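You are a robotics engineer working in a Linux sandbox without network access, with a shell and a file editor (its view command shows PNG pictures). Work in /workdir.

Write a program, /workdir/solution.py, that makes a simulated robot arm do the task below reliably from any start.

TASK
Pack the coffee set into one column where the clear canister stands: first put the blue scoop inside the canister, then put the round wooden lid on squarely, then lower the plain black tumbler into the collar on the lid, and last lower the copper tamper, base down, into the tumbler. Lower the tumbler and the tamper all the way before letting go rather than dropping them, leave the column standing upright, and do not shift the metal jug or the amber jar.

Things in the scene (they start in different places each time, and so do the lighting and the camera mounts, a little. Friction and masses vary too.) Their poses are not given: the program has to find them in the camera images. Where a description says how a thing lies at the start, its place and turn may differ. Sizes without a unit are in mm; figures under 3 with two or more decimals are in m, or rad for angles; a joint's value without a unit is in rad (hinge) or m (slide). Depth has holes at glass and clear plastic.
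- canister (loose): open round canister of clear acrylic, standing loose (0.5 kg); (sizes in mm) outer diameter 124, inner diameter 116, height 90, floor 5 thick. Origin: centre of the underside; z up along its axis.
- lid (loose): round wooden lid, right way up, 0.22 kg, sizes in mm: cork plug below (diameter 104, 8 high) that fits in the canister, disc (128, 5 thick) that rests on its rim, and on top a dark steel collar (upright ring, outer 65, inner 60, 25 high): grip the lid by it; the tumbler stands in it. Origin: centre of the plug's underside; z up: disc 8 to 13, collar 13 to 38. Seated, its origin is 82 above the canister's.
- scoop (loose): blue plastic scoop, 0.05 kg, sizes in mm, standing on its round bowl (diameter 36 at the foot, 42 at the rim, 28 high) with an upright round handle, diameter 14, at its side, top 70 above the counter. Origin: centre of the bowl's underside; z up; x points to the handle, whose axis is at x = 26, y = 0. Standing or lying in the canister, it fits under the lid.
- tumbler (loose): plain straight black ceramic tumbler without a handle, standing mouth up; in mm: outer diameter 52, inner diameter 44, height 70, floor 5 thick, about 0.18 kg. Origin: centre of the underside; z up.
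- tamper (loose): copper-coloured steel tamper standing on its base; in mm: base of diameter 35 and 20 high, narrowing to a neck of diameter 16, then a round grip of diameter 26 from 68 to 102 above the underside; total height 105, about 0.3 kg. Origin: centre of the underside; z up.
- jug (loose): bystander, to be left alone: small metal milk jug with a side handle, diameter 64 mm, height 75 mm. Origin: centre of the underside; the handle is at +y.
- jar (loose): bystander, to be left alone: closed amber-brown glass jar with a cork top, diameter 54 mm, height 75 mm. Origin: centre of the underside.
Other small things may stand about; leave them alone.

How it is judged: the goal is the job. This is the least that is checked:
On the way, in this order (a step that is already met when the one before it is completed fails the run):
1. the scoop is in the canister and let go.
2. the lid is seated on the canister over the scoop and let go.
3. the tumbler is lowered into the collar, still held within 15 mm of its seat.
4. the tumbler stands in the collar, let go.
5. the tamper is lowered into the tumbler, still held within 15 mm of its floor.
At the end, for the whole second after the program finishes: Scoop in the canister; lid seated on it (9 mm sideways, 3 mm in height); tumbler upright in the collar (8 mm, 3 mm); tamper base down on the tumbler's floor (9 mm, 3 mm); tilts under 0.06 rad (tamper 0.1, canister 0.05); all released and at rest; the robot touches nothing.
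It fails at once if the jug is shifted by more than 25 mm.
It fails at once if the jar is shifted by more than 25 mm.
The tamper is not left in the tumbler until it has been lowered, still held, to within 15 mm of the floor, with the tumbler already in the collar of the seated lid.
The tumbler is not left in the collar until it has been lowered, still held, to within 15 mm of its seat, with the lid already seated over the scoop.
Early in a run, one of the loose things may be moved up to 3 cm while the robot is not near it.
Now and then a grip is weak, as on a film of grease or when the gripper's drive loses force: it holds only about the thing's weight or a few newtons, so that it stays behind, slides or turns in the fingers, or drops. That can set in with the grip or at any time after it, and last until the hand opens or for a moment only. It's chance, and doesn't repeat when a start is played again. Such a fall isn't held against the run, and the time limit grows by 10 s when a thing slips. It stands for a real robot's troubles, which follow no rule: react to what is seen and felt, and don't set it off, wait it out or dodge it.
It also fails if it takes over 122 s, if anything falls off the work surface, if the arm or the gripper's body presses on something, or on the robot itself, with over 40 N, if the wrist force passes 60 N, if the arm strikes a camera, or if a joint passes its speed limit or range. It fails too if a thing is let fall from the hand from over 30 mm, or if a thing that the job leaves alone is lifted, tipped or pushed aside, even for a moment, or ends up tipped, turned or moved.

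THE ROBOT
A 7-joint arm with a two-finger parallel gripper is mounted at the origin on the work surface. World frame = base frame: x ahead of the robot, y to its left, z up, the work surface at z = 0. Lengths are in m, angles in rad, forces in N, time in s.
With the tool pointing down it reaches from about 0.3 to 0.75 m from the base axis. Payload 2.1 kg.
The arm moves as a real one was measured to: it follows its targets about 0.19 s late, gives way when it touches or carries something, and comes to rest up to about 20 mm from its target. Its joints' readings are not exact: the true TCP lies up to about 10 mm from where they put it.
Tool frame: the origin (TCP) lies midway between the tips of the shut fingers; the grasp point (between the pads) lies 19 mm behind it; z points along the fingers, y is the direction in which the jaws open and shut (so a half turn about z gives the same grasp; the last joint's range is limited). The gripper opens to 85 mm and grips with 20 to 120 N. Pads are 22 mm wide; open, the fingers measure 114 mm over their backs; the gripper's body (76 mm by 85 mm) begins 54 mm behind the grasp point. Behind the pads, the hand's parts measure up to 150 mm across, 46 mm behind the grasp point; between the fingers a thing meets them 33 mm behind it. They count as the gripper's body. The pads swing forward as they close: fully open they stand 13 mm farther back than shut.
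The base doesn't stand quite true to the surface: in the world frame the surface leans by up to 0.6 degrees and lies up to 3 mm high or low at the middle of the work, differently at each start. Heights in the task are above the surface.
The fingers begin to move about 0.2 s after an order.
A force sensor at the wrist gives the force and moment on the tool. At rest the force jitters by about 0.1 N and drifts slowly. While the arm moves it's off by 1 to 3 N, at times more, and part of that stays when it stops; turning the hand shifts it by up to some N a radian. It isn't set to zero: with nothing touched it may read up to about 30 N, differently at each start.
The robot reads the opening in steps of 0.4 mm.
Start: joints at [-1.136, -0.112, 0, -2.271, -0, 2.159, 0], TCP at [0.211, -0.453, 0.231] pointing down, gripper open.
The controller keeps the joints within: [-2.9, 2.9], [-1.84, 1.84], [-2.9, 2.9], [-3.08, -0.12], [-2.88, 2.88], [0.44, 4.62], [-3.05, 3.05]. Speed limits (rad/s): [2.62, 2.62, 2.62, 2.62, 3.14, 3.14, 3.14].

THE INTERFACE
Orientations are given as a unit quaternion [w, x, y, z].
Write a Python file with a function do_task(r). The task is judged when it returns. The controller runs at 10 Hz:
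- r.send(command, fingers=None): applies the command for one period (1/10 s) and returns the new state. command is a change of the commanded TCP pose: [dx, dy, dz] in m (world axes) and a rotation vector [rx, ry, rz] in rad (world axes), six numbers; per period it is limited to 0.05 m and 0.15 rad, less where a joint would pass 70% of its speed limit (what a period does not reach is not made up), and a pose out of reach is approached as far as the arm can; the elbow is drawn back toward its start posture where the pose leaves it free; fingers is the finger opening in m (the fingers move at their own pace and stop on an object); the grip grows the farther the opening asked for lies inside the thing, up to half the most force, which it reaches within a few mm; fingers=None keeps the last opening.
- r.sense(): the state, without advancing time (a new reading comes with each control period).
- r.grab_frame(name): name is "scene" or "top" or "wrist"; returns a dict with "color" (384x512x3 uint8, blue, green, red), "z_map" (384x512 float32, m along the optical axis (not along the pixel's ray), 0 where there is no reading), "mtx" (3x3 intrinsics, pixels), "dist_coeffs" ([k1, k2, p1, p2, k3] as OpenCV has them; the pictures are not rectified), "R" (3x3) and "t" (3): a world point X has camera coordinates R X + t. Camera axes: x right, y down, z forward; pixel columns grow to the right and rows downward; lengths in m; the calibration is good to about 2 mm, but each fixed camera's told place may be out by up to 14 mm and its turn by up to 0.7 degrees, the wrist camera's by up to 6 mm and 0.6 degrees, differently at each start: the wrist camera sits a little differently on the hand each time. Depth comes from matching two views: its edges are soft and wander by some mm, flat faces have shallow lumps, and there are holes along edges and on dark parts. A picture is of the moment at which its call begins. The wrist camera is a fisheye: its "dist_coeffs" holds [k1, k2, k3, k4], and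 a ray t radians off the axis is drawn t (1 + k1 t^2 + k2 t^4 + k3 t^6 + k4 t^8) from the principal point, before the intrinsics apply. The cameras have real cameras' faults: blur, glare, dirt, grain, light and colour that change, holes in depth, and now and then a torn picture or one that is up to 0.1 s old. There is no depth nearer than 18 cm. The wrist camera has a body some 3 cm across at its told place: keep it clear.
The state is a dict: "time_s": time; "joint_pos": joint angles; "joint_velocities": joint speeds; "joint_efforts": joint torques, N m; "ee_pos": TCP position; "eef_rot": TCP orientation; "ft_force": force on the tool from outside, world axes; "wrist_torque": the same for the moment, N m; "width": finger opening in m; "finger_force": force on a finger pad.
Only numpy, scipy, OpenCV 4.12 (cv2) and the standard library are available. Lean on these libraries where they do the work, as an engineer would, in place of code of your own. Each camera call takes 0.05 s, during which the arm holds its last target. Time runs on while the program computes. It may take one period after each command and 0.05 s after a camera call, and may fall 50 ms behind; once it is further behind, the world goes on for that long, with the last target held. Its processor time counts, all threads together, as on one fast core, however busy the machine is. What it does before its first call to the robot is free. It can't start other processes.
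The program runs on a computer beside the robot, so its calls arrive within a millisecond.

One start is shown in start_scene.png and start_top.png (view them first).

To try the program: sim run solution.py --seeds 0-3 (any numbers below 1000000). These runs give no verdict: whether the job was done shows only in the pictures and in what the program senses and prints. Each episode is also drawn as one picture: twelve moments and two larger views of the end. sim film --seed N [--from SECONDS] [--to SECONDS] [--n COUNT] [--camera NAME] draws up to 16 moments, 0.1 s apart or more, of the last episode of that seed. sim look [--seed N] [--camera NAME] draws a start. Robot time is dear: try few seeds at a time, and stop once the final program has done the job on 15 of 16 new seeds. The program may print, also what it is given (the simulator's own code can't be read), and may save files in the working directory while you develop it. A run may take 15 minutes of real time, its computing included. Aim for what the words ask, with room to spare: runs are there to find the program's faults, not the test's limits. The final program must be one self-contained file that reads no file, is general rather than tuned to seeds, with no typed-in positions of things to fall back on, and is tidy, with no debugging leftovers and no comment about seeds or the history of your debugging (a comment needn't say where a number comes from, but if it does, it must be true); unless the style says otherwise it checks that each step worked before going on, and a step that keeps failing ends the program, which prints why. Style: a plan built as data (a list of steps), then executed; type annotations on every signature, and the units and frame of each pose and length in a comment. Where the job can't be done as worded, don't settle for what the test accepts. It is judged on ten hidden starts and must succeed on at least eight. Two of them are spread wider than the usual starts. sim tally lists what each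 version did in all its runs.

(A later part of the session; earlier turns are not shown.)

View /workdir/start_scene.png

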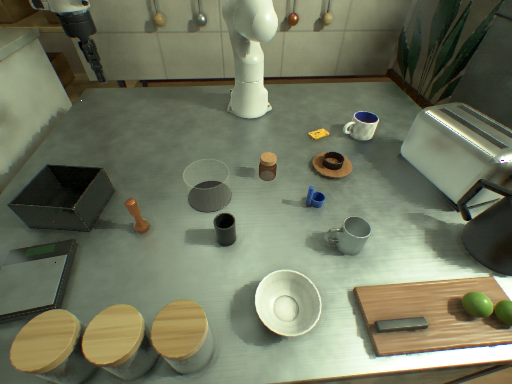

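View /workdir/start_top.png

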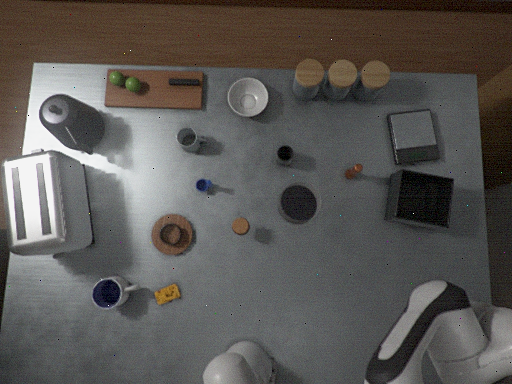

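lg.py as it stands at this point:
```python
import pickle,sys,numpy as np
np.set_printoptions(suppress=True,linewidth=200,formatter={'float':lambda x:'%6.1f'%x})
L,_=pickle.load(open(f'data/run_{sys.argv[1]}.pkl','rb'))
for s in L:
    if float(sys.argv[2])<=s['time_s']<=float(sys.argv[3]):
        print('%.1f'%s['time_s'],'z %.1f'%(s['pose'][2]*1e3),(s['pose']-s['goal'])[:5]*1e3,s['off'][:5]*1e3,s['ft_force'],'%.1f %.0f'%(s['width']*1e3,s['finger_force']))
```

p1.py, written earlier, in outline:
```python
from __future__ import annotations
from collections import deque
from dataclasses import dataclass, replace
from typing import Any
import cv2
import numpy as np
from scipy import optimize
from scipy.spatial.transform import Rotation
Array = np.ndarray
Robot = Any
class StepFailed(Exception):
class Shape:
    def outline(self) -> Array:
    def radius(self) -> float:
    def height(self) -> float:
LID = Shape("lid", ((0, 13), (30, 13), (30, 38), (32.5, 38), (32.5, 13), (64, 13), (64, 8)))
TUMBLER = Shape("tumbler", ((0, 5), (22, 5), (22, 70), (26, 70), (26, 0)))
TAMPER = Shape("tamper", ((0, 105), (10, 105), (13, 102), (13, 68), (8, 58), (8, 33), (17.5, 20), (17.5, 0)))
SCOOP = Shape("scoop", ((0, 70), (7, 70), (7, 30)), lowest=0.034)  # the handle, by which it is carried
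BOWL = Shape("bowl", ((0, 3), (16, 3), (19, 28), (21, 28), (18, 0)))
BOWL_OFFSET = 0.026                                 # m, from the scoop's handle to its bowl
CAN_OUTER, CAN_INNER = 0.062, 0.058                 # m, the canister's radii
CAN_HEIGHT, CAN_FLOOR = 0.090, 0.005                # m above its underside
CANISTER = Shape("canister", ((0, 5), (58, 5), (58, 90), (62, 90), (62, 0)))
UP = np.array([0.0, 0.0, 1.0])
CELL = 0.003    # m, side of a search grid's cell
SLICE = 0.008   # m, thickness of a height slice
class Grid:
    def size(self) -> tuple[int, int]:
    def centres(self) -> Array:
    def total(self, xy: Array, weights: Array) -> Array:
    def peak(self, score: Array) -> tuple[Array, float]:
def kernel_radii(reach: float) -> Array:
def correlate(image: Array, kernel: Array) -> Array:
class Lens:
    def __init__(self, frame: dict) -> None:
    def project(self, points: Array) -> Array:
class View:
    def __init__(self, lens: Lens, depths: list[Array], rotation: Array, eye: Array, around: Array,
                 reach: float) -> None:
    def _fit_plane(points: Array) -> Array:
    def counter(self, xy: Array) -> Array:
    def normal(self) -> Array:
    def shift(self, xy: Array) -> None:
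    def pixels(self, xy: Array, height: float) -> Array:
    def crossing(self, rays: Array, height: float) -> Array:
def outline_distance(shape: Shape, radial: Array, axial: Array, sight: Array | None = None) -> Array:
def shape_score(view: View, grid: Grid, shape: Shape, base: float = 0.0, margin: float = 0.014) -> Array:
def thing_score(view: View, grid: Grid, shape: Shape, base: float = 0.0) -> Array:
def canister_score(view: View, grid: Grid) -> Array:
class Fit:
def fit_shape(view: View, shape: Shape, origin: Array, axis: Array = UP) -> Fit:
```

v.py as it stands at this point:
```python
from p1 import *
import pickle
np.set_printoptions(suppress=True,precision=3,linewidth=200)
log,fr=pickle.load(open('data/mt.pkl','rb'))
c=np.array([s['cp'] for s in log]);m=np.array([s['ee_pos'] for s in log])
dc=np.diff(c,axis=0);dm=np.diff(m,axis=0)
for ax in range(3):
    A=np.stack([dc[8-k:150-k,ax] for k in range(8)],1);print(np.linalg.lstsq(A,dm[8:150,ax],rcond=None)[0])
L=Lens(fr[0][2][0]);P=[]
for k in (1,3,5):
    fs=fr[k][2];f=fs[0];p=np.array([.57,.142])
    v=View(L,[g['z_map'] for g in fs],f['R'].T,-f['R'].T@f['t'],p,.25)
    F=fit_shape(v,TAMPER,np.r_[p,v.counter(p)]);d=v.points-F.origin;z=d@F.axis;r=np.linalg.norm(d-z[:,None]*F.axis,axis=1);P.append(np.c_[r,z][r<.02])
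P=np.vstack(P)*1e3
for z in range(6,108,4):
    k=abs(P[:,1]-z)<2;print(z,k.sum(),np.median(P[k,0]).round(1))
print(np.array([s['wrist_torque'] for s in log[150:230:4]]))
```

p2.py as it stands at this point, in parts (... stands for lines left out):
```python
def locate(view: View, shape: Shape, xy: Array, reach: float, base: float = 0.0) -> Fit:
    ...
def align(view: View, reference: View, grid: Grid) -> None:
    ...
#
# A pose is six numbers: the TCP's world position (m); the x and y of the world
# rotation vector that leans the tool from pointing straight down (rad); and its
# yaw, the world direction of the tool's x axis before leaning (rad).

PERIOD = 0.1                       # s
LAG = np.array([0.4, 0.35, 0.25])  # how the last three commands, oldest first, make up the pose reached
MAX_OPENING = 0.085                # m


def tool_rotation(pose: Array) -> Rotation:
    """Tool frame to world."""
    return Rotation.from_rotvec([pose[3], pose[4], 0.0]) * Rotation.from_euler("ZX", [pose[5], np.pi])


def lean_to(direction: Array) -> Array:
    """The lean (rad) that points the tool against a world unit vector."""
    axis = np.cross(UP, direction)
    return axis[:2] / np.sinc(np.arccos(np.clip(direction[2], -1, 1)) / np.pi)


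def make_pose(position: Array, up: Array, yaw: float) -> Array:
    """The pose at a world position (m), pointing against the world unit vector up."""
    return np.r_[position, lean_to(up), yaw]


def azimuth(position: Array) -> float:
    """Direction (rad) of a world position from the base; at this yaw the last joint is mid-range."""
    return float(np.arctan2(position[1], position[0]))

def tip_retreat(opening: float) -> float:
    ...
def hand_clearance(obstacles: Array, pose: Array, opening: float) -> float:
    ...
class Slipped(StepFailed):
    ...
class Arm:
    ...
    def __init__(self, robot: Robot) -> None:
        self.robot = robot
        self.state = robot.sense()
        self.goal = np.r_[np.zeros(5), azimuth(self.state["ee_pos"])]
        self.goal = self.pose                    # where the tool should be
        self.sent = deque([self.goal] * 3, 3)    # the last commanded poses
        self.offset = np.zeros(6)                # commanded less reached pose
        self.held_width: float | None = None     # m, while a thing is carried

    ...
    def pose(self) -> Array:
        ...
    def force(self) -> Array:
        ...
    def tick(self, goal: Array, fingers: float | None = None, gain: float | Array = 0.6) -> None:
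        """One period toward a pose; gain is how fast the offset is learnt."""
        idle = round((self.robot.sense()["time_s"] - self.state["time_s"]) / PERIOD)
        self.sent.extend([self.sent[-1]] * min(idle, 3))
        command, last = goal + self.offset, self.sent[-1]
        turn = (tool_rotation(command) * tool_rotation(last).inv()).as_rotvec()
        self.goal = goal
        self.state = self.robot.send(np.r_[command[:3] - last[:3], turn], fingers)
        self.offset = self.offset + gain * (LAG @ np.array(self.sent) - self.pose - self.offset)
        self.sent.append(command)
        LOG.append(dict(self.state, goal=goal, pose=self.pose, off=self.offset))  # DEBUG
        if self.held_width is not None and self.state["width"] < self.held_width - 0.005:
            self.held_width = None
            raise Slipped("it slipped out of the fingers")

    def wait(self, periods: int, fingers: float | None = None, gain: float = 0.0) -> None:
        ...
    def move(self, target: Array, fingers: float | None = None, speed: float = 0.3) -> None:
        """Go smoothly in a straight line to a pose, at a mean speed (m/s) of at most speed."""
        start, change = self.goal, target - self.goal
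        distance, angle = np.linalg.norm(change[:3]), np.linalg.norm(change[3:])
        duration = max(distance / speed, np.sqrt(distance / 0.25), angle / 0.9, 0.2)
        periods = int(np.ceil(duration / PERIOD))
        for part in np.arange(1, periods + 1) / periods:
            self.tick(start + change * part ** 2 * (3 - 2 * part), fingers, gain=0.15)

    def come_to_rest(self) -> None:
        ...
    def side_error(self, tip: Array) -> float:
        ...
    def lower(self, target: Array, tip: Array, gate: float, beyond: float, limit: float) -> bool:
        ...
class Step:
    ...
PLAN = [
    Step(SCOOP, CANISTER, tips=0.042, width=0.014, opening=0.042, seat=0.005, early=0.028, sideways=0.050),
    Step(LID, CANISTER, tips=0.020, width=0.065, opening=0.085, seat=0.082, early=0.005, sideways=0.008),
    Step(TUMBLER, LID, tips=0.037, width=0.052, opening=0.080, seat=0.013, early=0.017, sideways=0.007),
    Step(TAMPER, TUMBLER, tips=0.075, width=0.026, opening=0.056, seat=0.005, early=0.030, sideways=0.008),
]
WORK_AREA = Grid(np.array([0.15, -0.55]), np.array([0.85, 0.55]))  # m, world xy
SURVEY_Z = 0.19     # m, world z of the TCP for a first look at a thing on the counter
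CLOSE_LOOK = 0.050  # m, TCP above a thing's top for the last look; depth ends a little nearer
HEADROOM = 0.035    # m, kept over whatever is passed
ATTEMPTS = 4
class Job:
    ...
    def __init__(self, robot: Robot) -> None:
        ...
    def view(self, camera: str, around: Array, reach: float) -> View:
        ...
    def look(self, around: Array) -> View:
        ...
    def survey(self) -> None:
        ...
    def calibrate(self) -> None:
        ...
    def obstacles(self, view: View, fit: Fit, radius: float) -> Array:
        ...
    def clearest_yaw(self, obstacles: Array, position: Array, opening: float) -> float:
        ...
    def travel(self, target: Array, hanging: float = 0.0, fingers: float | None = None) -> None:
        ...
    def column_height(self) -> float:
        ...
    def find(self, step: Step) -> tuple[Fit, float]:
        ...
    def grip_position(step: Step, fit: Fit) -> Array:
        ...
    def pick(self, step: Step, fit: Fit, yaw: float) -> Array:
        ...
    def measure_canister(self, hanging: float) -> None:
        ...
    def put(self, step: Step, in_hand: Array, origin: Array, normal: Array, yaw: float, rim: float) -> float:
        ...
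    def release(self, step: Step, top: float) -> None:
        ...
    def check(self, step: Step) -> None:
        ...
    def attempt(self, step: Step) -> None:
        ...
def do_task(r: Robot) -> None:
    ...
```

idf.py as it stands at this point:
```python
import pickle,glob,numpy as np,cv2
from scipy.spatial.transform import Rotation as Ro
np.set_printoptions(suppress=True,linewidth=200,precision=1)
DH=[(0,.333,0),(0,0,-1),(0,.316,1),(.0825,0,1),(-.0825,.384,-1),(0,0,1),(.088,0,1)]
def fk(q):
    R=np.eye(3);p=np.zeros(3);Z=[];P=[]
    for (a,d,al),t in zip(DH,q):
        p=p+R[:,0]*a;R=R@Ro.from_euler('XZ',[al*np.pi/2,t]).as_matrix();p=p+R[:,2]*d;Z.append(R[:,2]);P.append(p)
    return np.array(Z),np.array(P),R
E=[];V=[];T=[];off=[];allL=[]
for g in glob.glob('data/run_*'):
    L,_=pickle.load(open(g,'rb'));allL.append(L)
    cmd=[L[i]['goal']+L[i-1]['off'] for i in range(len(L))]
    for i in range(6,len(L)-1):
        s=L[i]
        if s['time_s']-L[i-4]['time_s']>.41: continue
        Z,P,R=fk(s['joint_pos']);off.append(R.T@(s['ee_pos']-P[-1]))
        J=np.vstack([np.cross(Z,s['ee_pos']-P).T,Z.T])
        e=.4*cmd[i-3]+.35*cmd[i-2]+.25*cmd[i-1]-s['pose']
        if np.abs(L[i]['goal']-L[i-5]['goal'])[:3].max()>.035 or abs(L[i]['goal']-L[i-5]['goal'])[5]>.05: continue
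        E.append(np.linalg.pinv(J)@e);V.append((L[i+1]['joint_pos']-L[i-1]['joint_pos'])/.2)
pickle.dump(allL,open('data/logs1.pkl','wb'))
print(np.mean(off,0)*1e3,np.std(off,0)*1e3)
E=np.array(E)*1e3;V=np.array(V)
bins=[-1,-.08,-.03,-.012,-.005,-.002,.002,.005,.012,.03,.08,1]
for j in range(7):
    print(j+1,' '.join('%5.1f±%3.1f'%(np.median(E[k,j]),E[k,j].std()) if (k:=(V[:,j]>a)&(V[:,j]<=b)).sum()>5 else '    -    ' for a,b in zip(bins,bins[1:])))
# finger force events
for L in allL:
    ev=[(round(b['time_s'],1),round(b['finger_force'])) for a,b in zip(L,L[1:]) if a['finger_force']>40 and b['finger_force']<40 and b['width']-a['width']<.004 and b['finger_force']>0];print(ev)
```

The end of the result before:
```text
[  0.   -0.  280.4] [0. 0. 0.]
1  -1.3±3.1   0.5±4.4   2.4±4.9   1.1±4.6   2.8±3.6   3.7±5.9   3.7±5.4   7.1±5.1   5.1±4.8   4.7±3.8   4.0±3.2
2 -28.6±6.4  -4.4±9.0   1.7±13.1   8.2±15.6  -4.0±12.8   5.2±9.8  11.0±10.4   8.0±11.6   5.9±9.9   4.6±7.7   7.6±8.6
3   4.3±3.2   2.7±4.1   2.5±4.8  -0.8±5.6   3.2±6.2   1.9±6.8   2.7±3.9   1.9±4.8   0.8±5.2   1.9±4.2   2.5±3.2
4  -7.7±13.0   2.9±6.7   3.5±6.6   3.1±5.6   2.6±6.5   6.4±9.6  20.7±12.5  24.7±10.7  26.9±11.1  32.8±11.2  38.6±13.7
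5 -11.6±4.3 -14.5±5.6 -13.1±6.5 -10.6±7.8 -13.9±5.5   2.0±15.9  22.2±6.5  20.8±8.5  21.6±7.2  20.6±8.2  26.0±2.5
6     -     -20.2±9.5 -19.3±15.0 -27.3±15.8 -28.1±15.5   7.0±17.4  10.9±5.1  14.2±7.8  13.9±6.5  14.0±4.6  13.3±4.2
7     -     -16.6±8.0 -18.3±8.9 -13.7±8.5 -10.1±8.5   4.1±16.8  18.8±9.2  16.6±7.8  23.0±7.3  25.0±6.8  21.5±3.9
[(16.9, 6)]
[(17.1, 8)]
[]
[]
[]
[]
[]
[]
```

```bash
cd /workdir; python3 - <<'E'
s=open('p2.py').read()
s=s.replace('''MAX_OPENING = 0.085                # m
''','''MAX_OPENING = 0.085                # m
LINKS = ((0.0, 0.333, 0), (0.0, 0.0, -1), (0.0, 0.316, 1), (0.0825, 0.0, 1), (-0.0825, 0.384, -1),
         (0.0, 0.0, 1), (0.088, 0.0, 1))  # modified Denavit-Hartenberg a (m), d (m), alpha (quarter turns)
FRICTION = np.array([1.5, 3.0, 1.5, 8.0, 12.0, 12.0, 12.0]) / 1000  # rad by which a joint trails its target
REVERSAL = 0.25                    # share of that which a target must move for the allowance to build up


def jacobian(joints: Array, tcp: Array) -> Array:
    """World motion of the TCP (m, rad) per radian of each joint; tcp in m, world."""
    turns = Rotation.from_euler("XZ", np.c_[np.array(LINKS)[:, 2] * np.pi / 2, joints]).as_matrix()
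    rotation, origin, columns = np.eye(3), np.zeros(3), []
    for (a, d, _), turn in zip(LINKS, turns):
        origin = origin + rotation @ (a * np.array([1.0, 0.0, 0.0]) + d * turn[:, 2])
        rotation = rotation @ turn
        columns.append(np.r_[np.cross(rotation[:, 2], tcp - origin), rotation[:, 2]])
    return np.array(columns).T
''')
s=s.replace('''        self.offset = np.zeros(6)                # commanded less reached pose
''','''        self.command = self.goal                 # the last of them with the allowance for friction
        self.offset = np.zeros(6)                # commanded less reached pose
        self.lead = np.zeros(7)                  # rad, each joint's allowance for friction
''')
s=s.replace('''        command, last = goal + self.offset, self.sent[-1]
        turn = (tool_rotation(command) * tool_rotation(last).inv()).as_rotvec()
        self.goal = goal
        self.state = self.robot.send(np.r_[command[:3] - last[:3], turn], fingers)
''','''        wanted = goal + self.offset
        motion = jacobian(self.state["joint_pos"], self.state["ee_pos"])
        self.lead = np.clip(self.lead + np.linalg.pinv(motion) @ (wanted - self.sent[-1]) / REVERSAL,
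                            -FRICTION, FRICTION)
        command = wanted + motion @ self.lead
        turn = (tool_rotation(command) * tool_rotation(self.command).inv()).as_rotvec()
        self.state = self.robot.send(np.r_[command[:3] - self.command[:3], turn], fingers)
        self.goal, self.command = goal, command
''').replace("self.sent.append(command)","self.sent.append(wanted)")
open('p2.py','w').write(s)
E
cat > fitarm.py <<'E'
# per-joint second-order + Coulomb model fitted to the logs
import pickle,numpy as np,sys
exec(open('p1.py').read()+open('p2.py').read())
np.set_printoptions(suppress=True,linewidth=200,precision=4)
allL=pickle.load(open('data/logs1.pkl','rb'))
segs=[]
for L in allL[:5]:
    t=np.array([s['time_s'] for s in L]);q=np.array([s['joint_pos'] for s in L])
    cmd=[L[i]['goal']+L[max(i-1,0)]['off'] for i in range(len(L))]
    qd=np.array([s['joint_pos']+np.linalg.pinv(jacobian(s['joint_pos'],s['ee_pos']))@(c-s['pose']) for s,c in zip(L,cmd)])
    idx=np.r_[0,np.nonzero(np.diff(t)>.15)[0]+1,len(L)]
    for a,b in zip(idx,idx[1:]):
        for a2 in range(a,b-19,10): segs.append((q[a2:a2+20],qd[a2:a2+20],np.array([L[a2]['joint_velocities']])[0],qd[max(a2-1,0)]))
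Q=np.array([s[0] for s in segs]);QD=np.array([s[1] for s in segs]);V0=np.array([s[2] for s in segs])
def simj(p,j):
    w,lag,F,b=p;x=Q[:,0,j].copy();v=V0[:,j].copy();out=[x]
    for k in range(1,20):
        for n in range(10):
            u=QD[:,k-1,j]+(QD[:,k,j]-QD[:,k-1,j])*(n+.5)/10
            v=v+.01*w*w*(u-b-x-lag*v);v=np.sign(v)*np.maximum(abs(v)-.01*w*w*F,0);x=x+.01*v
        out.append(x)
    return (np.array(out).T-Q[:,:,j]).ravel()
for j in range(7):
    r=optimize.least_squares(simj,[8,.17,.008,0],args=(j,),loss='soft_l1',f_scale=.002,x_scale=[1,.01,.001,.001],bounds=([2,0,0,-1],[25,.3,.1,1]));print(j+1,r.x,np.median(abs(r.fun)))
E
python3 fitarm.py
```

```text
1 [7.1532 0.1443 0.     0.002 ] 0.005073410639795384
2 [ 6.0078  0.2685  0.0124 -0.0078] 0.00454366603555318
3 [25.      0.1838  0.      0.0043] 0.0059945153354694185
4 [6.0655 0.3    0.0045 0.0056] 0.005140296406991984
5 [25.      0.1754  0.0217  0.0038] 0.0019395757778196375
6 [ 6.9826  0.1728  0.0228 -0.0032] 0.002661330425212327
7 [7.7113 0.1866 0.0264 0.0024] 0.002669608407474905
```

```bash
cd /workdir; rm data/run_*; python3 - <<'E'
s=open('p2.py').read()
s=s.replace("fingers, gain=0.15)","fingers, gain=0.05)")
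open('p2.py','w').write(s)
E
cat p1.py p2.py dev_tail.py > dev.py; sim run dev.py --seeds 2-3 | grep -v "see \|survey\|yaw"
cat > drop_tail.py <<'E'
LOG=[];FRAMES=[]
import pickle
def do_task(r):
    job=Job(r);job.survey();job.calibrate();arm=job.arm
    for step in [PLAN[0],PLAN[2],PLAN[3],PLAN[1]]:
        fit,yaw=job.find(step);ih=job.pick(step,fit,yaw);arm.held_width=None
        arm.move(arm.goal+np.r_[0,0,.14,0,0,0])
        g=arm.goal.copy();d=np.array([.45,0])-g[:2];d/=np.linalg.norm(d)
        for k,v in enumerate([.005,.012,.02,.025,.025,.02,.012,.005]):
            g=g+np.r_[d*v,0,0,0,0];arm.tick(g,.085 if k>=1 else None,0)
        arm.move(np.r_[g[:2],.25,g[3:]]);arm.wait(8);job.look(g[:2])
    pickle.dump((LOG,FRAMES),open('data/drop.pkl','wb'))
E
cat p1.py p2.py drop_tail.py > drop.py; sim run drop.py --seeds 7 | grep -v "see \|survey\|yaw"
```

```text
seed 2: ran (61.65 s, 0.65 s of it while the program computed)
  peaks (forces smoothed over 0.04 s; joint_speed as a share of its limit): {'wrist_N': 11.76, 'joint_speed': 0.53}
  printed:
       calib [-4.  -0.4 -3.3  1. ]
       grip 13.4 s w 11.8 f 58.4 [-0.7  0.3 43.9]
       put 21.6 s touched True short -0.0 side 0.4
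       scoop area 907.6312350030412
       grip 30.1 s w 62.6 f 68.1 [-0.9 -0.  14.5]
       put 35.0 s touched True short -1.4 side 0.8
       placed off [ 2.6 -0.7 -0.3]
       grip 43.1 s w 51.2 f 62.8 [ 0.4  0.3 33.4]
       put 47.4 s touched True short 0.0 side 1.3
       placed off [ 2.8  0.  -0.1]
       grip 54.0 s w 24.3 f 58.8 [-0.2 -0.9 73.8]
       put 58.6 s touched True short 0.4 side 1.4
       placed off [-0.3  0.5  0.3]
    The column is packed, after 60.3 s
    log 292466
seed 3: ran (70.68 s, 0.78 s of it while the program computed)
  peaks (forces smoothed over 0.04 s; joint_speed as a share of its limit): {'wrist_N': 14.11, 'joint_speed': 0.42}
  printed:
       calib [ 5.7 -3.6  1.5  0.2]
       grip 16.1 s w 11.8 f 58.4 [ 0.2 -1.7 40.3]
       put 23.3 s touched True short 0.2 side 1.4
       scoop area 916.9498524836408
       grip 32.3 s w 62.3 f 68.5 [-0.1 -0.3 13.6]
       put 38.4 s touched True short -1.3 side 2.4
       placed off [ 1.2 -2.2 -0.4]
       grip 48.2 s w 51.2 f 62.8 [ 0.2  1.8 33.1]
       put 53.7 s touched True short 0.2 side 2.0
       placed off [ 0.1 -2.9  0.1]
       grip 62.3 s w 24.0 f 59.6 [ 0.1  1.2 73.8]
       put 67.7 s touched True short 0.1 side 2.4
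       placed off [ 0.9 -1.2  0.1]
    The column is packed, after 69.3 s
    log 160100
seed 2 drawn, picture: /workdir/pics/film_29_2.png
seed 3 drawn, picture: /workdir/pics/film_29_3.png
2 run
seed 7: ran (48.52 s, 0.72 s of it while the program computed)
  peaks (forces smoothed over 0.04 s; joint_speed as a share of its limit): {'wrist_N': 12.95, 'joint_speed': 0.42}
  printed:
       calib [-0.7 -6.5  1.  -1.5]
       grip 15.4 s w 11.8 f 58.5 [-0.5 -2.  42.1]
       grip 25.6 s w 50.1 f 62.6 [-0.5 -1.3 34.6]
       grip 33.9 s w 24.3 f 60.3 [-0.   1.3 73.8]
       grip 43.8 s w 62.6 f 68.1 [-0.8 -0.7 14. ]
seed 7 drawn, picture: /workdir/pics/film_30_7.png
1 run
```

View /workdir/pics/film_30_7.png

```bash
cd /workdir; python3 lg.py 160100 34.5 38.6; echo;python3 lg.py 160100 46 48.3; echo; python3 lg.py 160100 50.5 54; echo;python3 lg.py 292466 44.5 47.6;
```

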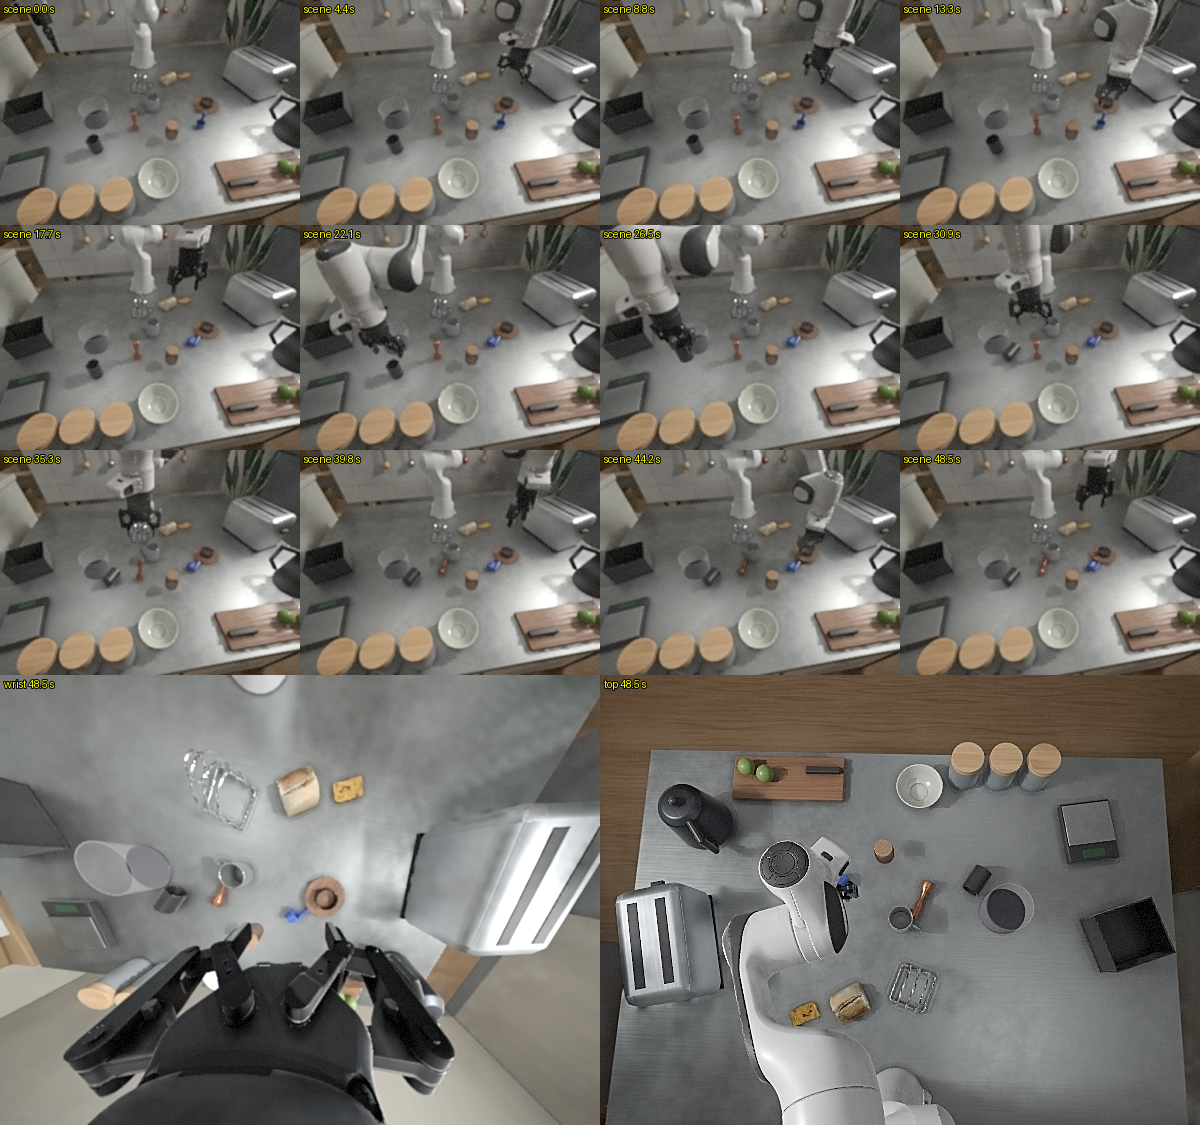

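```text
34.5 z 139.1 [   3.9   68.7   -2.0   11.1    3.9] [   0.8   12.4    4.5    3.8  -11.8] [   4.0   -0.6   -1.8] 62.3 69
34.6 z 142.5 [   1.3   63.5    1.2    8.9   -5.3] [   1.3   12.4    4.4    3.5  -11.6] [   3.1    0.9   -2.2] 62.3 69
34.7 z 145.0 [  -1.2   54.6    3.6    2.3   -9.9] [   1.7   12.2    4.2    3.6  -11.2] [   3.1   -1.8   -3.7] 62.3 69
34.8 z 145.9 [  -4.0   42.8    4.4   -3.9  -10.1] [   2.2   12.0    4.0    3.8  -10.7] [   2.0   -0.0   -2.7] 62.3 69
34.9 z 145.5 [  -5.9   29.5    3.9   -3.1  -11.1] [   2.7   11.6    3.8    4.0  -10.2] [   3.5   -1.3   -0.7] 62.3 69
35.0 z 144.1 [  -6.8   18.1    2.6   -2.2   -9.8] [   5.6    8.0    2.9    4.9   -6.8] [   3.3    0.2   -3.0] 62.3 69
35.1 z 142.4 [  -6.5   12.6    0.9   -1.9   -6.8] [   7.0    5.3    3.0    5.2   -5.7] [   2.9   -0.5   -1.9] 62.3 69
35.2 z 141.2 [  -4.3   11.0   -0.3   -1.3   -4.9] [   7.2    3.1    3.4    5.3   -5.3] [   3.1   -0.3   -2.8] 62.3 69
35.3 z 140.6 [  -1.1   10.0    5.1   -1.2   -3.8] [   6.4    0.5    3.9    5.6   -4.6] [   3.8    0.1   -2.4] 62.3 69
35.4 z 140.1 [   1.6    8.1   10.6   -0.8   -4.1] [   5.5   -1.2    3.4    5.8   -3.0] [   3.6    0.5   -2.3] 62.3 69
35.5 z 138.0 [   2.7    5.3   14.5   -0.0   -4.2] [   4.7   -1.6    2.4    5.5   -1.8] [   3.1    1.0   -1.2] 62.3 69
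35.6 z 132.7 [   0.8    3.0   11.7    2.8   -0.3] [   5.3   -1.8    1.7    3.9   -3.2] [   3.5   -0.2   -1.6] 62.3 69
35.7 z 125.5 [  -2.1    1.6    6.9    6.6    8.6] [   6.8   -2.0    2.6    1.0   -8.4] [   3.8   -1.0   -2.4] 62.3 69
35.8 z 119.0 [  -3.1    1.0    3.0    7.7   14.5] [   7.7   -2.3    4.0   -1.1  -13.7] [   3.1   -0.4   -2.0] 62.3 69
35.9 z 114.6 [  -1.7    1.3    1.1    6.3   15.0] [   7.3   -2.8    5.5   -2.0  -16.9] [   3.0    0.9   -1.8] 62.3 69
36.0 z 112.2 [   0.7    2.0   -1.3    4.3   12.1] [   6.3   -3.5    6.3   -2.4  -18.6] [   3.9    0.6   -2.4] 62.3 69
36.1 z 112.0 [   2.1    1.4   -1.6    2.0    7.8] [   5.6   -3.6    6.3   -2.5  -19.5] [   3.9    0.6   -1.9] 62.3 69
36.2 z 112.3 [   1.7   -0.8   -1.2   -0.5    4.6] [   5.5   -2.6    6.3   -1.7  -20.2] [   3.5    0.2   -2.2] 62.3 69
36.3 z 112.4 [   0.5   -2.9   -1.1   -1.4    3.6] [   5.8   -1.3    6.7   -1.2  -21.1] [   3.2    0.1   -2.1] 62.3 69
36.4 z 112.5 [   0.1   -3.5   -1.0   -1.1    2.8] [   5.8   -0.4    7.1   -1.2  -21.7] [   2.8   -0.2   -2.3] 62.3 69
36.5 z 112.4 [   1.2   -2.2   -1.1   -0.1    2.1] [   5.0   -0.4    7.4   -1.6  -22.0] [   3.7   -0.3   -2.3] 62.3 69
36.6 z 112.4 [   2.5   -0.6   -1.1    0.6    1.5] [   3.9   -0.8    7.6   -1.8  -22.3] [   3.3    0.1   -1.7] 62.3 69
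36.7 z 112.4 [   2.9   -0.2   -1.1    0.7    1.5] [   3.2   -0.7    7.9   -1.9  -22.7] [   3.6    0.3   -2.1] 62.3 69
36.8 z 112.3 [   1.8   -1.3   -1.2    0.8    1.5] [   3.2    0.2    8.3   -2.1  -23.2] [   2.7    0.1   -1.9] 62.3 69
36.9 z 112.3 [   0.4   -2.7   -1.2    0.9    1.6] [   3.5    1.3    8.6   -2.5  -23.6] [   3.4   -0.6   -2.0] 62.3 69
37.0 z 112.3 [  -0.1   -2.7   -1.2    1.2    1.4] [   3.6    1.9    8.9   -2.8  -23.9] [   3.3   -0.4   -2.3] 62.3 69
37.1 z 112.6 [   0.7   -1.1   -0.9    1.4    0.7] [   3.0    1.5    9.0   -3.2  -23.9] [   4.0   -0.0   -2.0] 62.3 69
37.2 z 112.9 [   1.8    0.9   -0.6    1.6   -0.0] [   2.1    0.7    9.1   -3.7  -23.6] [   3.5    1.0   -2.8] 62.3 69
37.3 z 113.2 [   1.9    1.5   -0.3    1.6   -0.6] [   1.8    0.3    9.1   -4.1  -23.3] [   4.0    0.5   -2.1] 62.3 69
37.4 z 113.4 [   0.6    0.4   -0.1    1.6   -1.1] [   2.1    0.8    9.1   -4.5  -23.0] [   3.9   -0.6   -1.7] 62.3 69
37.5 z 113.5 [  -0.9   -1.1    2.5    1.5   -1.3] [   2.8    1.5    9.1   -4.9  -22.6] [   3.5   -0.1   -1.8] 62.3 69
37.6 z 112.9 [  -1.6   -0.8    4.3    2.0   -0.8] [   3.3    1.4    9.1   -5.6  -22.6] [   3.6   -0.7   -2.1] 62.3 69
37.7 z 111.3 [  -1.5    1.5    5.3    2.4   -0.4] [   3.5    0.1    9.1   -6.4  -22.6] [   4.1   -0.1   -2.0] 62.3 69
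37.8 z 109.9 [  -1.2    3.7    6.4    2.0   -1.1] [   3.7   -1.5    8.5   -6.7  -22.1] [   3.7    0.1   -2.4] 62.3 69
37.9 z 109.3 [  -0.7    3.5    8.3   -0.6   -4.1] [   3.8   -2.0    7.1   -5.6  -19.9] [   3.8    1.2   -2.7] 62.3 69
38.0 z 109.5 [  -0.1    0.4   11.0   -6.1  -10.5] [   3.7   -0.9    4.9   -2.3  -15.2] [   3.9   -0.4   -1.5] 62.3 69
38.1 z 108.7 [  -0.1   -2.0   12.7   -9.6  -14.1] [   3.8    0.3    2.6    1.1  -10.7] [   3.3   -0.2   -2.2] 62.3 69
38.2 z 106.0 [  -0.1   -2.1   12.5   -9.7  -12.7] [   3.8    0.5    1.0    3.1   -8.4] [   3.2   -0.4   -1.7] 62.3 69
38.3 z 101.9 [   0.7   -0.1   10.9   -7.4   -9.0] [   3.4   -0.4    0.2    4.0   -7.5] [   2.7    0.7   -2.1] 62.3 69
38.4 z 97.2 [   1.6    1.8    8.7   -5.1   -5.9] [   2.7   -1.4   -0.0    4.8   -6.6] [  -3.5    4.5   24.1] 62.3 72
38.5 z 97.5 [   2.3    0.5    0.4   -5.9   -7.9] [   2.7   -1.4   -0.0    4.8   -6.6] [   4.2    1.4    5.0] 62.3 69

46.0 z 110.3 [  -2.3   -9.2   11.9  -11.4   10.4] [   3.0   -0.3    1.3   10.2    0.4] [   3.0   -0.3    1.2] 79.8 0
46.1 z 102.0 [  -2.6   -8.5    9.6  -10.6   11.1] [   4.3    4.1    3.3   15.8   -5.6] [   2.2    0.7   -0.3] 79.8 0
46.2 z 94.1 [  -2.6   -7.5    7.8   -9.6   11.6] [   5.0    5.7    4.7   17.8   -8.6] [   3.1    0.2    0.6] 79.8 0
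46.3 z 87.9 [  -1.9   -4.7    7.5   -4.1    9.2] [   5.1    5.5    6.1   16.4   -9.6] [   3.2    0.3    0.3] 79.8 0
46.4 z 83.2 [  -1.1   -0.9    8.8    1.2    5.8] [   5.0    4.4    6.6   14.2   -9.7] [   2.5   -0.1    0.0] 79.8 0
46.5 z 79.3 [  -0.6    1.0   10.9    2.1    3.4] [   5.2    4.1    6.5   14.4  -10.5] [   3.3    0.5   -0.3] 79.8 0
46.6 z 75.1 [  -0.4    0.8   12.8    1.3    2.1] [   5.4    4.4    6.0   14.8  -11.0] [   2.4   -0.0    0.5] 79.8 0
46.7 z 70.2 [  -0.4   -0.8   13.9   -0.2    1.1] [   5.4    5.1    5.6   15.1  -10.9] [   2.4    0.1    0.7] 79.8 0
46.8 z 64.4 [  -0.4   -2.2   10.6   -1.3    0.4] [   5.5    5.9    5.4   15.5  -10.8] [   3.2    0.1    0.4] 79.8 0
46.9 z 58.8 [  -0.4   -2.6    7.4   -2.1    0.2] [   5.6    6.6    5.4   16.3  -10.9] [   3.3   -0.6    0.2] 79.8 0
47.0 z 54.8 [  -0.1   -1.9    3.4   -1.9   -0.7] [   5.6    6.8    5.3   16.7  -10.5] [   3.3   -0.0   -0.1] 79.8 0
47.1 z 53.0 [   0.2    0.1    1.7    0.1   -2.0] [   5.4    6.1    5.0   15.9   -9.5] [   3.5   -0.3   -0.6] 79.8 0
47.2 z 53.0 [   0.4    1.9    4.2    2.4   -2.9] [   5.3    5.1    4.2   14.6   -8.5] [   3.1    0.2    0.4] 79.8 0
47.3 z 53.2 [   1.0    1.8    6.8    1.6   -5.1] [   4.9    4.9    3.4   14.7   -6.6] [   3.0    0.4   -0.1] 79.8 0
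47.4 z 53.2 [   1.7   -0.1    9.3   -0.6   -7.4] [   4.2    5.7    2.0   15.7   -4.0] [   3.0    0.8   -0.1] 79.8 0
47.5 z 52.3 [   2.1   -2.2   10.9   -2.4   -8.8] [   3.6    6.9    0.1   16.8   -1.4] [   3.3   -0.2   -0.3] 79.8 0
47.6 z 50.0 [   2.0   -2.3    8.9   -1.4   -8.4] [   3.1    7.2   -1.4   16.5    0.4] [   3.1   -1.2    0.2] 79.8 0
47.7 z 46.9 [   1.4   -0.6    5.8    0.3   -6.4] [   3.1    7.0   -1.8   16.1    0.9] [   3.1    0.3    0.4] 79.8 0
47.8 z 44.1 [   0.6    1.3    2.9    0.7   -3.9] [   3.1    6.4   -2.0   16.0    1.2] [   3.3    0.1    0.8] 79.8 0
47.9 z 42.2 [  -0.0    2.5    1.1    0.8   -2.0] [   3.1    6.4   -2.0   16.0    1.2] [   3.9    0.6   -0.0] 67.3 0
48.0 z 41.4 [  -0.3    1.8    0.3    0.0   -1.0] [   3.1    6.4   -2.0   16.0    1.2] [   3.3   -0.9    1.5] 53.0 1
48.1 z 42.6 [   0.9    0.6    1.5   -0.6   -3.7] [   3.1    6.4   -2.0   16.0    1.2] [   2.6    0.4   -1.4] 51.2 63
48.2 z 41.9 [   0.7   -0.2    0.8   -0.7   -3.0] [   3.1    6.4   -2.0   16.0    1.2] [   3.9    0.1    0.9] 51.2 63

50.5 z 186.7 [  32.2   28.2   -3.8   12.9   20.5] [  -0.4   12.8    4.5    9.4   -9.3] [   1.4   -1.7   -2.3] 51.2 63
50.6 z 187.1 [  21.0   23.0   -3.6   13.8   18.2] [   0.0   13.0    4.6    8.8  -10.1] [   2.5   -0.3   -2.2] 51.2 63
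50.7 z 187.5 [   9.2   16.1   -3.1   14.9   15.3] [   0.4   13.0    4.8    8.1  -10.8] [   1.2   -1.5   -1.8] 51.2 63
50.8 z 187.9 [   0.2   10.6   -2.8   15.8   12.2] [   2.7   11.2    5.7    2.4  -15.1] [   2.3   -1.3   -1.4] 51.2 63
50.9 z 188.2 [  -2.9    9.1   -2.5   15.6    9.4] [   3.3    8.8    6.3   -1.3  -16.8] [   2.8    0.2   -2.0] 51.2 63
51.0 z 189.2 [  -0.9    8.2   -1.5   10.1    2.9] [   2.7    7.0    6.3   -2.0  -15.9] [   3.1    0.0   -1.6] 51.2 63
51.1 z 190.2 [   1.5    7.3    5.5    3.6   -3.3] [   1.3    5.2    6.1   -0.7  -12.7] [   3.6    0.0   -1.0] 51.2 63
51.2 z 189.6 [   0.6    6.8   10.9    2.7   -2.8] [   1.9    3.5    5.8   -1.9  -12.9] [   3.6   -0.1   -1.5] 51.2 63
51.3 z 185.7 [  -2.4    6.4   13.1    3.7    0.2] [   3.7    1.9    6.0   -3.8  -14.6] [   3.1   -0.4   -1.1] 51.2 63
51.4 z 180.0 [  -4.6    5.4    9.8    3.7    1.9] [   5.5    0.8    5.8   -4.7  -15.4] [   4.0    0.5   -1.8] 51.2 63
51.5 z 175.6 [  -3.6    3.6    7.9    0.7   -0.9] [   5.6    0.4    5.2   -3.4  -13.6] [   3.3    0.0   -2.8] 51.2 63
51.6 z 173.1 [  -0.7    2.2    7.9   -4.6   -6.5] [   4.7    0.2    4.1   -0.6  -10.0] [   3.0   -0.2   -2.2] 51.2 63
51.7 z 171.0 [   1.4    2.1    8.3   -7.0   -8.8] [   3.9   -0.5    3.3    1.6   -7.5] [   3.6    0.5   -1.3] 51.2 63
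51.8 z 168.4 [   1.5    2.3    5.7   -5.6   -6.3] [   3.9   -1.3    2.7    2.0   -7.3] [   4.3    0.3   -1.1] 51.2 63
51.9 z 165.5 [   0.0    2.1    2.9   -2.5   -1.1] [   4.5   -1.7    2.6    1.6   -8.7] [   3.9   -0.3   -1.5] 51.2 63
52.0 z 163.7 [  -1.4    1.1    1.1   -0.5    1.9] [   5.1   -1.5    2.5    1.5   -9.7] [   3.1    0.4   -2.0] 51.2 63
52.1 z 163.4 [  -1.1   -0.4    0.7   -1.6   -0.0] [   5.2   -1.0    2.3    2.6   -8.5] [   3.2   -0.1   -2.0] 51.2 63
52.2 z 163.7 [   0.1   -0.9    1.0   -3.1   -2.6] [   4.6   -0.8    1.9    4.0   -6.9] [   3.3   -0.3   -1.7] 51.2 63
52.3 z 163.7 [   1.2    0.1    3.5   -3.0   -2.9] [   4.0   -1.2    1.6    4.5   -6.4] [   3.1    0.3   -1.4] 51.2 63
52.4 z 162.4 [   1.6    1.2    4.7   -1.3   -0.8] [   3.6   -1.9    1.8    4.1   -7.2] [   2.6    0.2   -1.6] 51.2 63
52.5 z 159.2 [   0.4    1.7    4.0    2.8    4.5] [   4.0   -2.4    2.7    2.1  -10.1] [   3.7    1.5   -1.6] 51.2 63
52.6 z 155.2 [  -1.5    1.1    2.5    6.5    9.4] [   5.0   -2.3    3.9   -0.6  -13.7] [   3.9    0.7   -1.6] 51.2 63
52.7 z 151.7 [  -2.5   -0.1    1.5    7.2   10.5] [   5.9   -1.9    5.0   -2.3  -16.4] [   3.3    0.1   -1.5] 51.2 63
52.8 z 149.4 [  -2.0   -0.5    1.7    6.0    8.9] [   6.0   -1.7    5.8   -3.2  -17.8] [   3.7    0.1   -2.0] 51.2 63
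52.9 z 147.9 [  -0.2    0.4    6.2    4.1    6.1] [   5.4   -2.3    6.1   -3.7  -18.5] [   3.8    0.0   -1.7] 51.2 63
53.0 z 145.9 [   1.5    1.6    6.8    2.3    2.7] [   4.7   -3.1    6.1   -3.9  -18.4] [   4.0    0.5   -2.2] 51.2 63
53.1 z 142.9 [   1.3    1.8    6.3    1.7    1.2] [   4.5   -3.4    6.1   -4.3  -18.5] [   3.1    0.1   -1.4] 51.2 63
53.2 z 139.9 [  -0.3    0.4    5.7    1.4    1.3] [   5.3   -3.0    5.8   -4.7  -19.1] [   3.4    0.5   -1.6] 51.2 63
53.3 z 137.1 [  -1.8   -1.1    5.4    1.1    1.4] [   6.1   -2.3    6.0   -4.9  -19.6] [   3.3    0.3   -1.2] 51.2 63
53.4 z 134.6 [  -1.8   -1.3    5.4    0.4    0.9] [   6.4   -2.0    5.9   -4.8  -19.6] [   3.5   -0.6   -1.4] 51.2 63
53.5 z 132.2 [  -0.3    0.1    5.5    0.1    0.3] [   5.9   -2.6    5.9   -4.7  -19.4] [   3.8   -0.4   -1.5] 51.2 63
53.6 z 130.9 [   1.4    1.1    6.7   -0.8   -1.8] [   5.0   -3.2    5.1   -4.3  -18.3] [   2.7    0.2    2.4] 51.2 63
53.7 z 130.8 [   1.7    0.7    9.2   -1.5   -3.7] [   5.0   -3.2    5.1   -4.3  -18.3] [   3.4    0.7    2.8] 51.2 63
53.8 z 130.9 [   1.7   -0.3    0.0   -2.3   -5.9] [   5.0   -3.2    5.1   -4.3  -18.3] [   3.9    0.8    2.0] 51.2 63
53.9 z 131.1 [   1.3   -1.2    0.3   -2.8   -6.3] [   5.0   -3.2    5.1   -4.3  -18.3] [   3.4   -0.1   -1.6] 51.2 63

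44.5 z 176.6 [  82.9   47.7  -14.2   -0.8    8.5] [  -0.9    6.2    1.9    5.1    0.6] [   0.5   -0.7  -13.0] 51.2 63
44.6 z 184.6 [  87.8   47.1   -6.7   -3.0    0.5] [  -2.1    6.1    2.1    5.2    0.6] [   0.4   -1.4  -12.3] 51.2 63
44.7 z 193.0 [  82.2   41.7    1.2   -4.4   -0.5] [  -3.4    5.9    1.9    5.4    0.6] [   0.6   -1.1  -11.7] 51.2 63
44.8 z 194.5 [  63.2   31.1    2.4   -5.2   12.3] [  -4.2    5.9    1.8    5.7   -0.0] [  -0.0   -1.9  -12.7] 51.2 63
44.9 z 192.1 [  37.6   17.6   -0.1   -2.9   22.7] [  -4.7    6.0    1.8    5.8   -1.1] [  -3.2   -4.1  -12.1] 51.2 63
45.0 z 189.6 [  14.5    6.5   -2.6    0.8   26.5] [  -5.7    6.3    2.8    5.3  -11.2] [  -2.5   -5.5  -14.8] 51.2 63
45.1 z 188.4 [   1.0    2.2   -3.8    4.1   24.6] [  -4.5    5.9    3.9    3.7  -16.6] [  -1.4   -2.7  -12.4] 51.2 63
45.2 z 188.1 [  -4.6    1.3   -4.1    4.4   17.2] [  -2.8    5.4    4.8    2.7  -18.1] [  -1.8   -2.8  -11.9] 51.2 63
45.3 z 188.2 [  -6.2    1.3    2.0    2.3    9.3] [  -0.4    5.0    6.0    2.8  -17.9] [  -0.8   -1.9  -12.1] 51.2 63
45.4 z 187.0 [  -6.1    1.1    6.8    1.5    4.0] [   0.8    4.9    6.8    2.7  -18.5] [  -0.6   -2.3  -12.3] 51.2 63
45.5 z 185.1 [  -5.5    0.9   10.9    2.8   -1.5] [   1.9    4.7    6.8    1.3  -17.0] [  -1.2   -2.7  -12.8] 51.2 63
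45.6 z 182.1 [  -4.9    0.3   10.4    3.2   -4.0] [   3.0    4.8    5.6    0.3  -15.2] [  -1.0   -3.0  -12.8] 51.2 63
45.7 z 178.4 [  -3.8   -0.2    9.2    2.9   -5.3] [   3.9    4.9    4.7   -0.2  -13.6] [   0.1   -2.4  -12.0] 51.2 63
45.8 z 175.8 [  -1.6   -0.1    9.1    3.6   -9.7] [   3.5    4.9    3.5   -1.3   -9.9] [  -1.7   -2.2  -12.4] 51.2 63
45.9 z 173.4 [  -0.2   -0.0    9.1    3.7  -11.9] [   3.2    4.9    2.7   -2.4   -6.1] [  -0.9   -3.1  -11.9] 51.2 63
46.0 z 170.3 [  -0.0    0.1    8.6    2.6   -9.7] [   3.4    4.8    2.0   -2.7   -4.6] [  -0.2   -3.0  -11.7] 51.2 63
46.1 z 166.6 [  -0.7    0.3    7.4    0.9   -4.7] [   3.9    4.7    1.8   -2.3   -5.3] [  -0.8   -2.1  -11.4] 51.2 63
46.2 z 162.5 [  -1.3    0.5    5.8   -1.1    0.8] [   4.4    4.5    2.2   -1.5   -6.9] [   0.2   -2.2  -12.0] 51.2 63
46.3 z 158.1 [  -2.0    0.2    3.8   -3.0    6.2] [   5.0    4.6    3.1   -0.3   -9.8] [  -0.2   -2.7  -12.8] 51.2 63
46.4 z 153.8 [  -2.3   -0.4    2.0   -4.3    9.4] [   5.6    4.9    4.4    1.1  -12.8] [  -1.1   -2.6  -12.4] 51.2 63
46.5 z 150.6 [  -1.9   -0.9    1.4   -4.6    9.3] [   6.0    5.3    5.5    2.3  -14.9] [  -0.3   -2.6  -12.5] 51.2 63
46.6 z 148.7 [  -1.2   -1.1    5.5   -4.3    7.2] [   6.0    5.6    6.1    3.2  -15.9] [  -0.3   -3.1  -12.7] 51.2 63
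46.7 z 146.8 [  -0.4   -0.8    6.1   -3.6    3.5] [   6.0    5.6    6.1    3.9  -15.7] [  -0.2   -2.6  -12.3] 51.2 63
46.8 z 144.2 [  -0.4   -0.1    6.0   -3.3    1.4] [   6.1    5.5    6.0    4.8  -15.7] [  -0.9   -3.1  -12.0] 51.2 63
46.9 z 141.5 [  -0.6    0.3    5.8   -3.3    0.8] [   6.4    5.3    5.7    5.7  -16.0] [   0.1   -2.8  -12.0] 51.2 63
47.0 z 138.8 [  -0.6    0.1    5.6   -3.5    0.6] [   6.6    5.4    5.8    6.7  -16.3] [   0.5   -2.8  -12.4] 51.2 63
47.1 z 136.3 [  -0.4   -0.7    5.6   -3.5    0.0] [   6.5    5.9    5.8    7.6  -16.0] [  -0.7   -1.9  -12.9] 51.2 63
47.2 z 133.8 [  -0.0   -1.4    5.5   -3.7   -0.5] [   6.4    6.4    5.7    8.6  -15.7] [  -0.4   -2.3  -12.6] 51.2 63
47.3 z 132.3 [   0.6   -1.3    6.6   -3.2   -2.5] [   6.1    6.6    5.0    9.3  -14.4] [  -0.3   -2.6  -10.5] 51.2 63
47.4 z 132.3 [   1.0   -0.4    9.0   -2.7   -4.6] [   6.1    6.6    5.0    9.3  -14.4] [  -0.6   -3.8   -8.1] 51.2 63
47.5 z 132.3 [   1.4    0.7    0.0   -2.2   -6.6] [   6.1    6.6    5.0    9.3  -14.4] [  -0.8   -3.1   -7.3] 51.2 63
47.6 z 132.6 [   1.6    1.4    0.3   -1.9   -7.3] [   6.1    6.6    5.0    9.3  -14.4] [  -0.7   -2.7  -12.0] 51.2 63
```

```bash
cd /workdir; cat > v.py <<'E'
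from p1 import *
import pickle
L,F=pickle.load(open('data/drop.pkl','rb'))
def mk(e,reach=.22):
    fs=e[2];f=fs[1];return View(Lens(f),[g['z_map'].astype('f4')/1e4 for g in fs],f['R'].T,-f['R'].T@f['t'],e[3],reach)
if __name__=='__main__':
  ims=[]
  for k in (6,9,12,15):
    v=mk(F[k]);o=np.argsort(v.heights);P=v.points[o];h=v.heights[o];im=np.zeros((512,512,3),'u1');c=F[k][3]
    col=cv2.applyColorMap(np.clip(h/.08*255,0,255).astype('u1')[:,None],cv2.COLORMAP_JET)[:,0]
    i=(256+(P[:,0]-c[0])*1500).astype(int);j=(256+(P[:,1]-c[1])*1500).astype(int);m=(i>=0)&(i<509)&(j>=0)&(j<509)
    for a in range(3):
        for b in range(3): im[i[m]+a,j[m]+b]=col[m]
    ims.append(np.vstack([cv2.resize(F[k][2][1]['color'][70:270,150:350],(512,512),interpolation=cv2.INTER_CUBIC),im]))
  cv2.imwrite('a.png',np.hstack(ims))
E
python3 v.py
```

View /workdir/a.png

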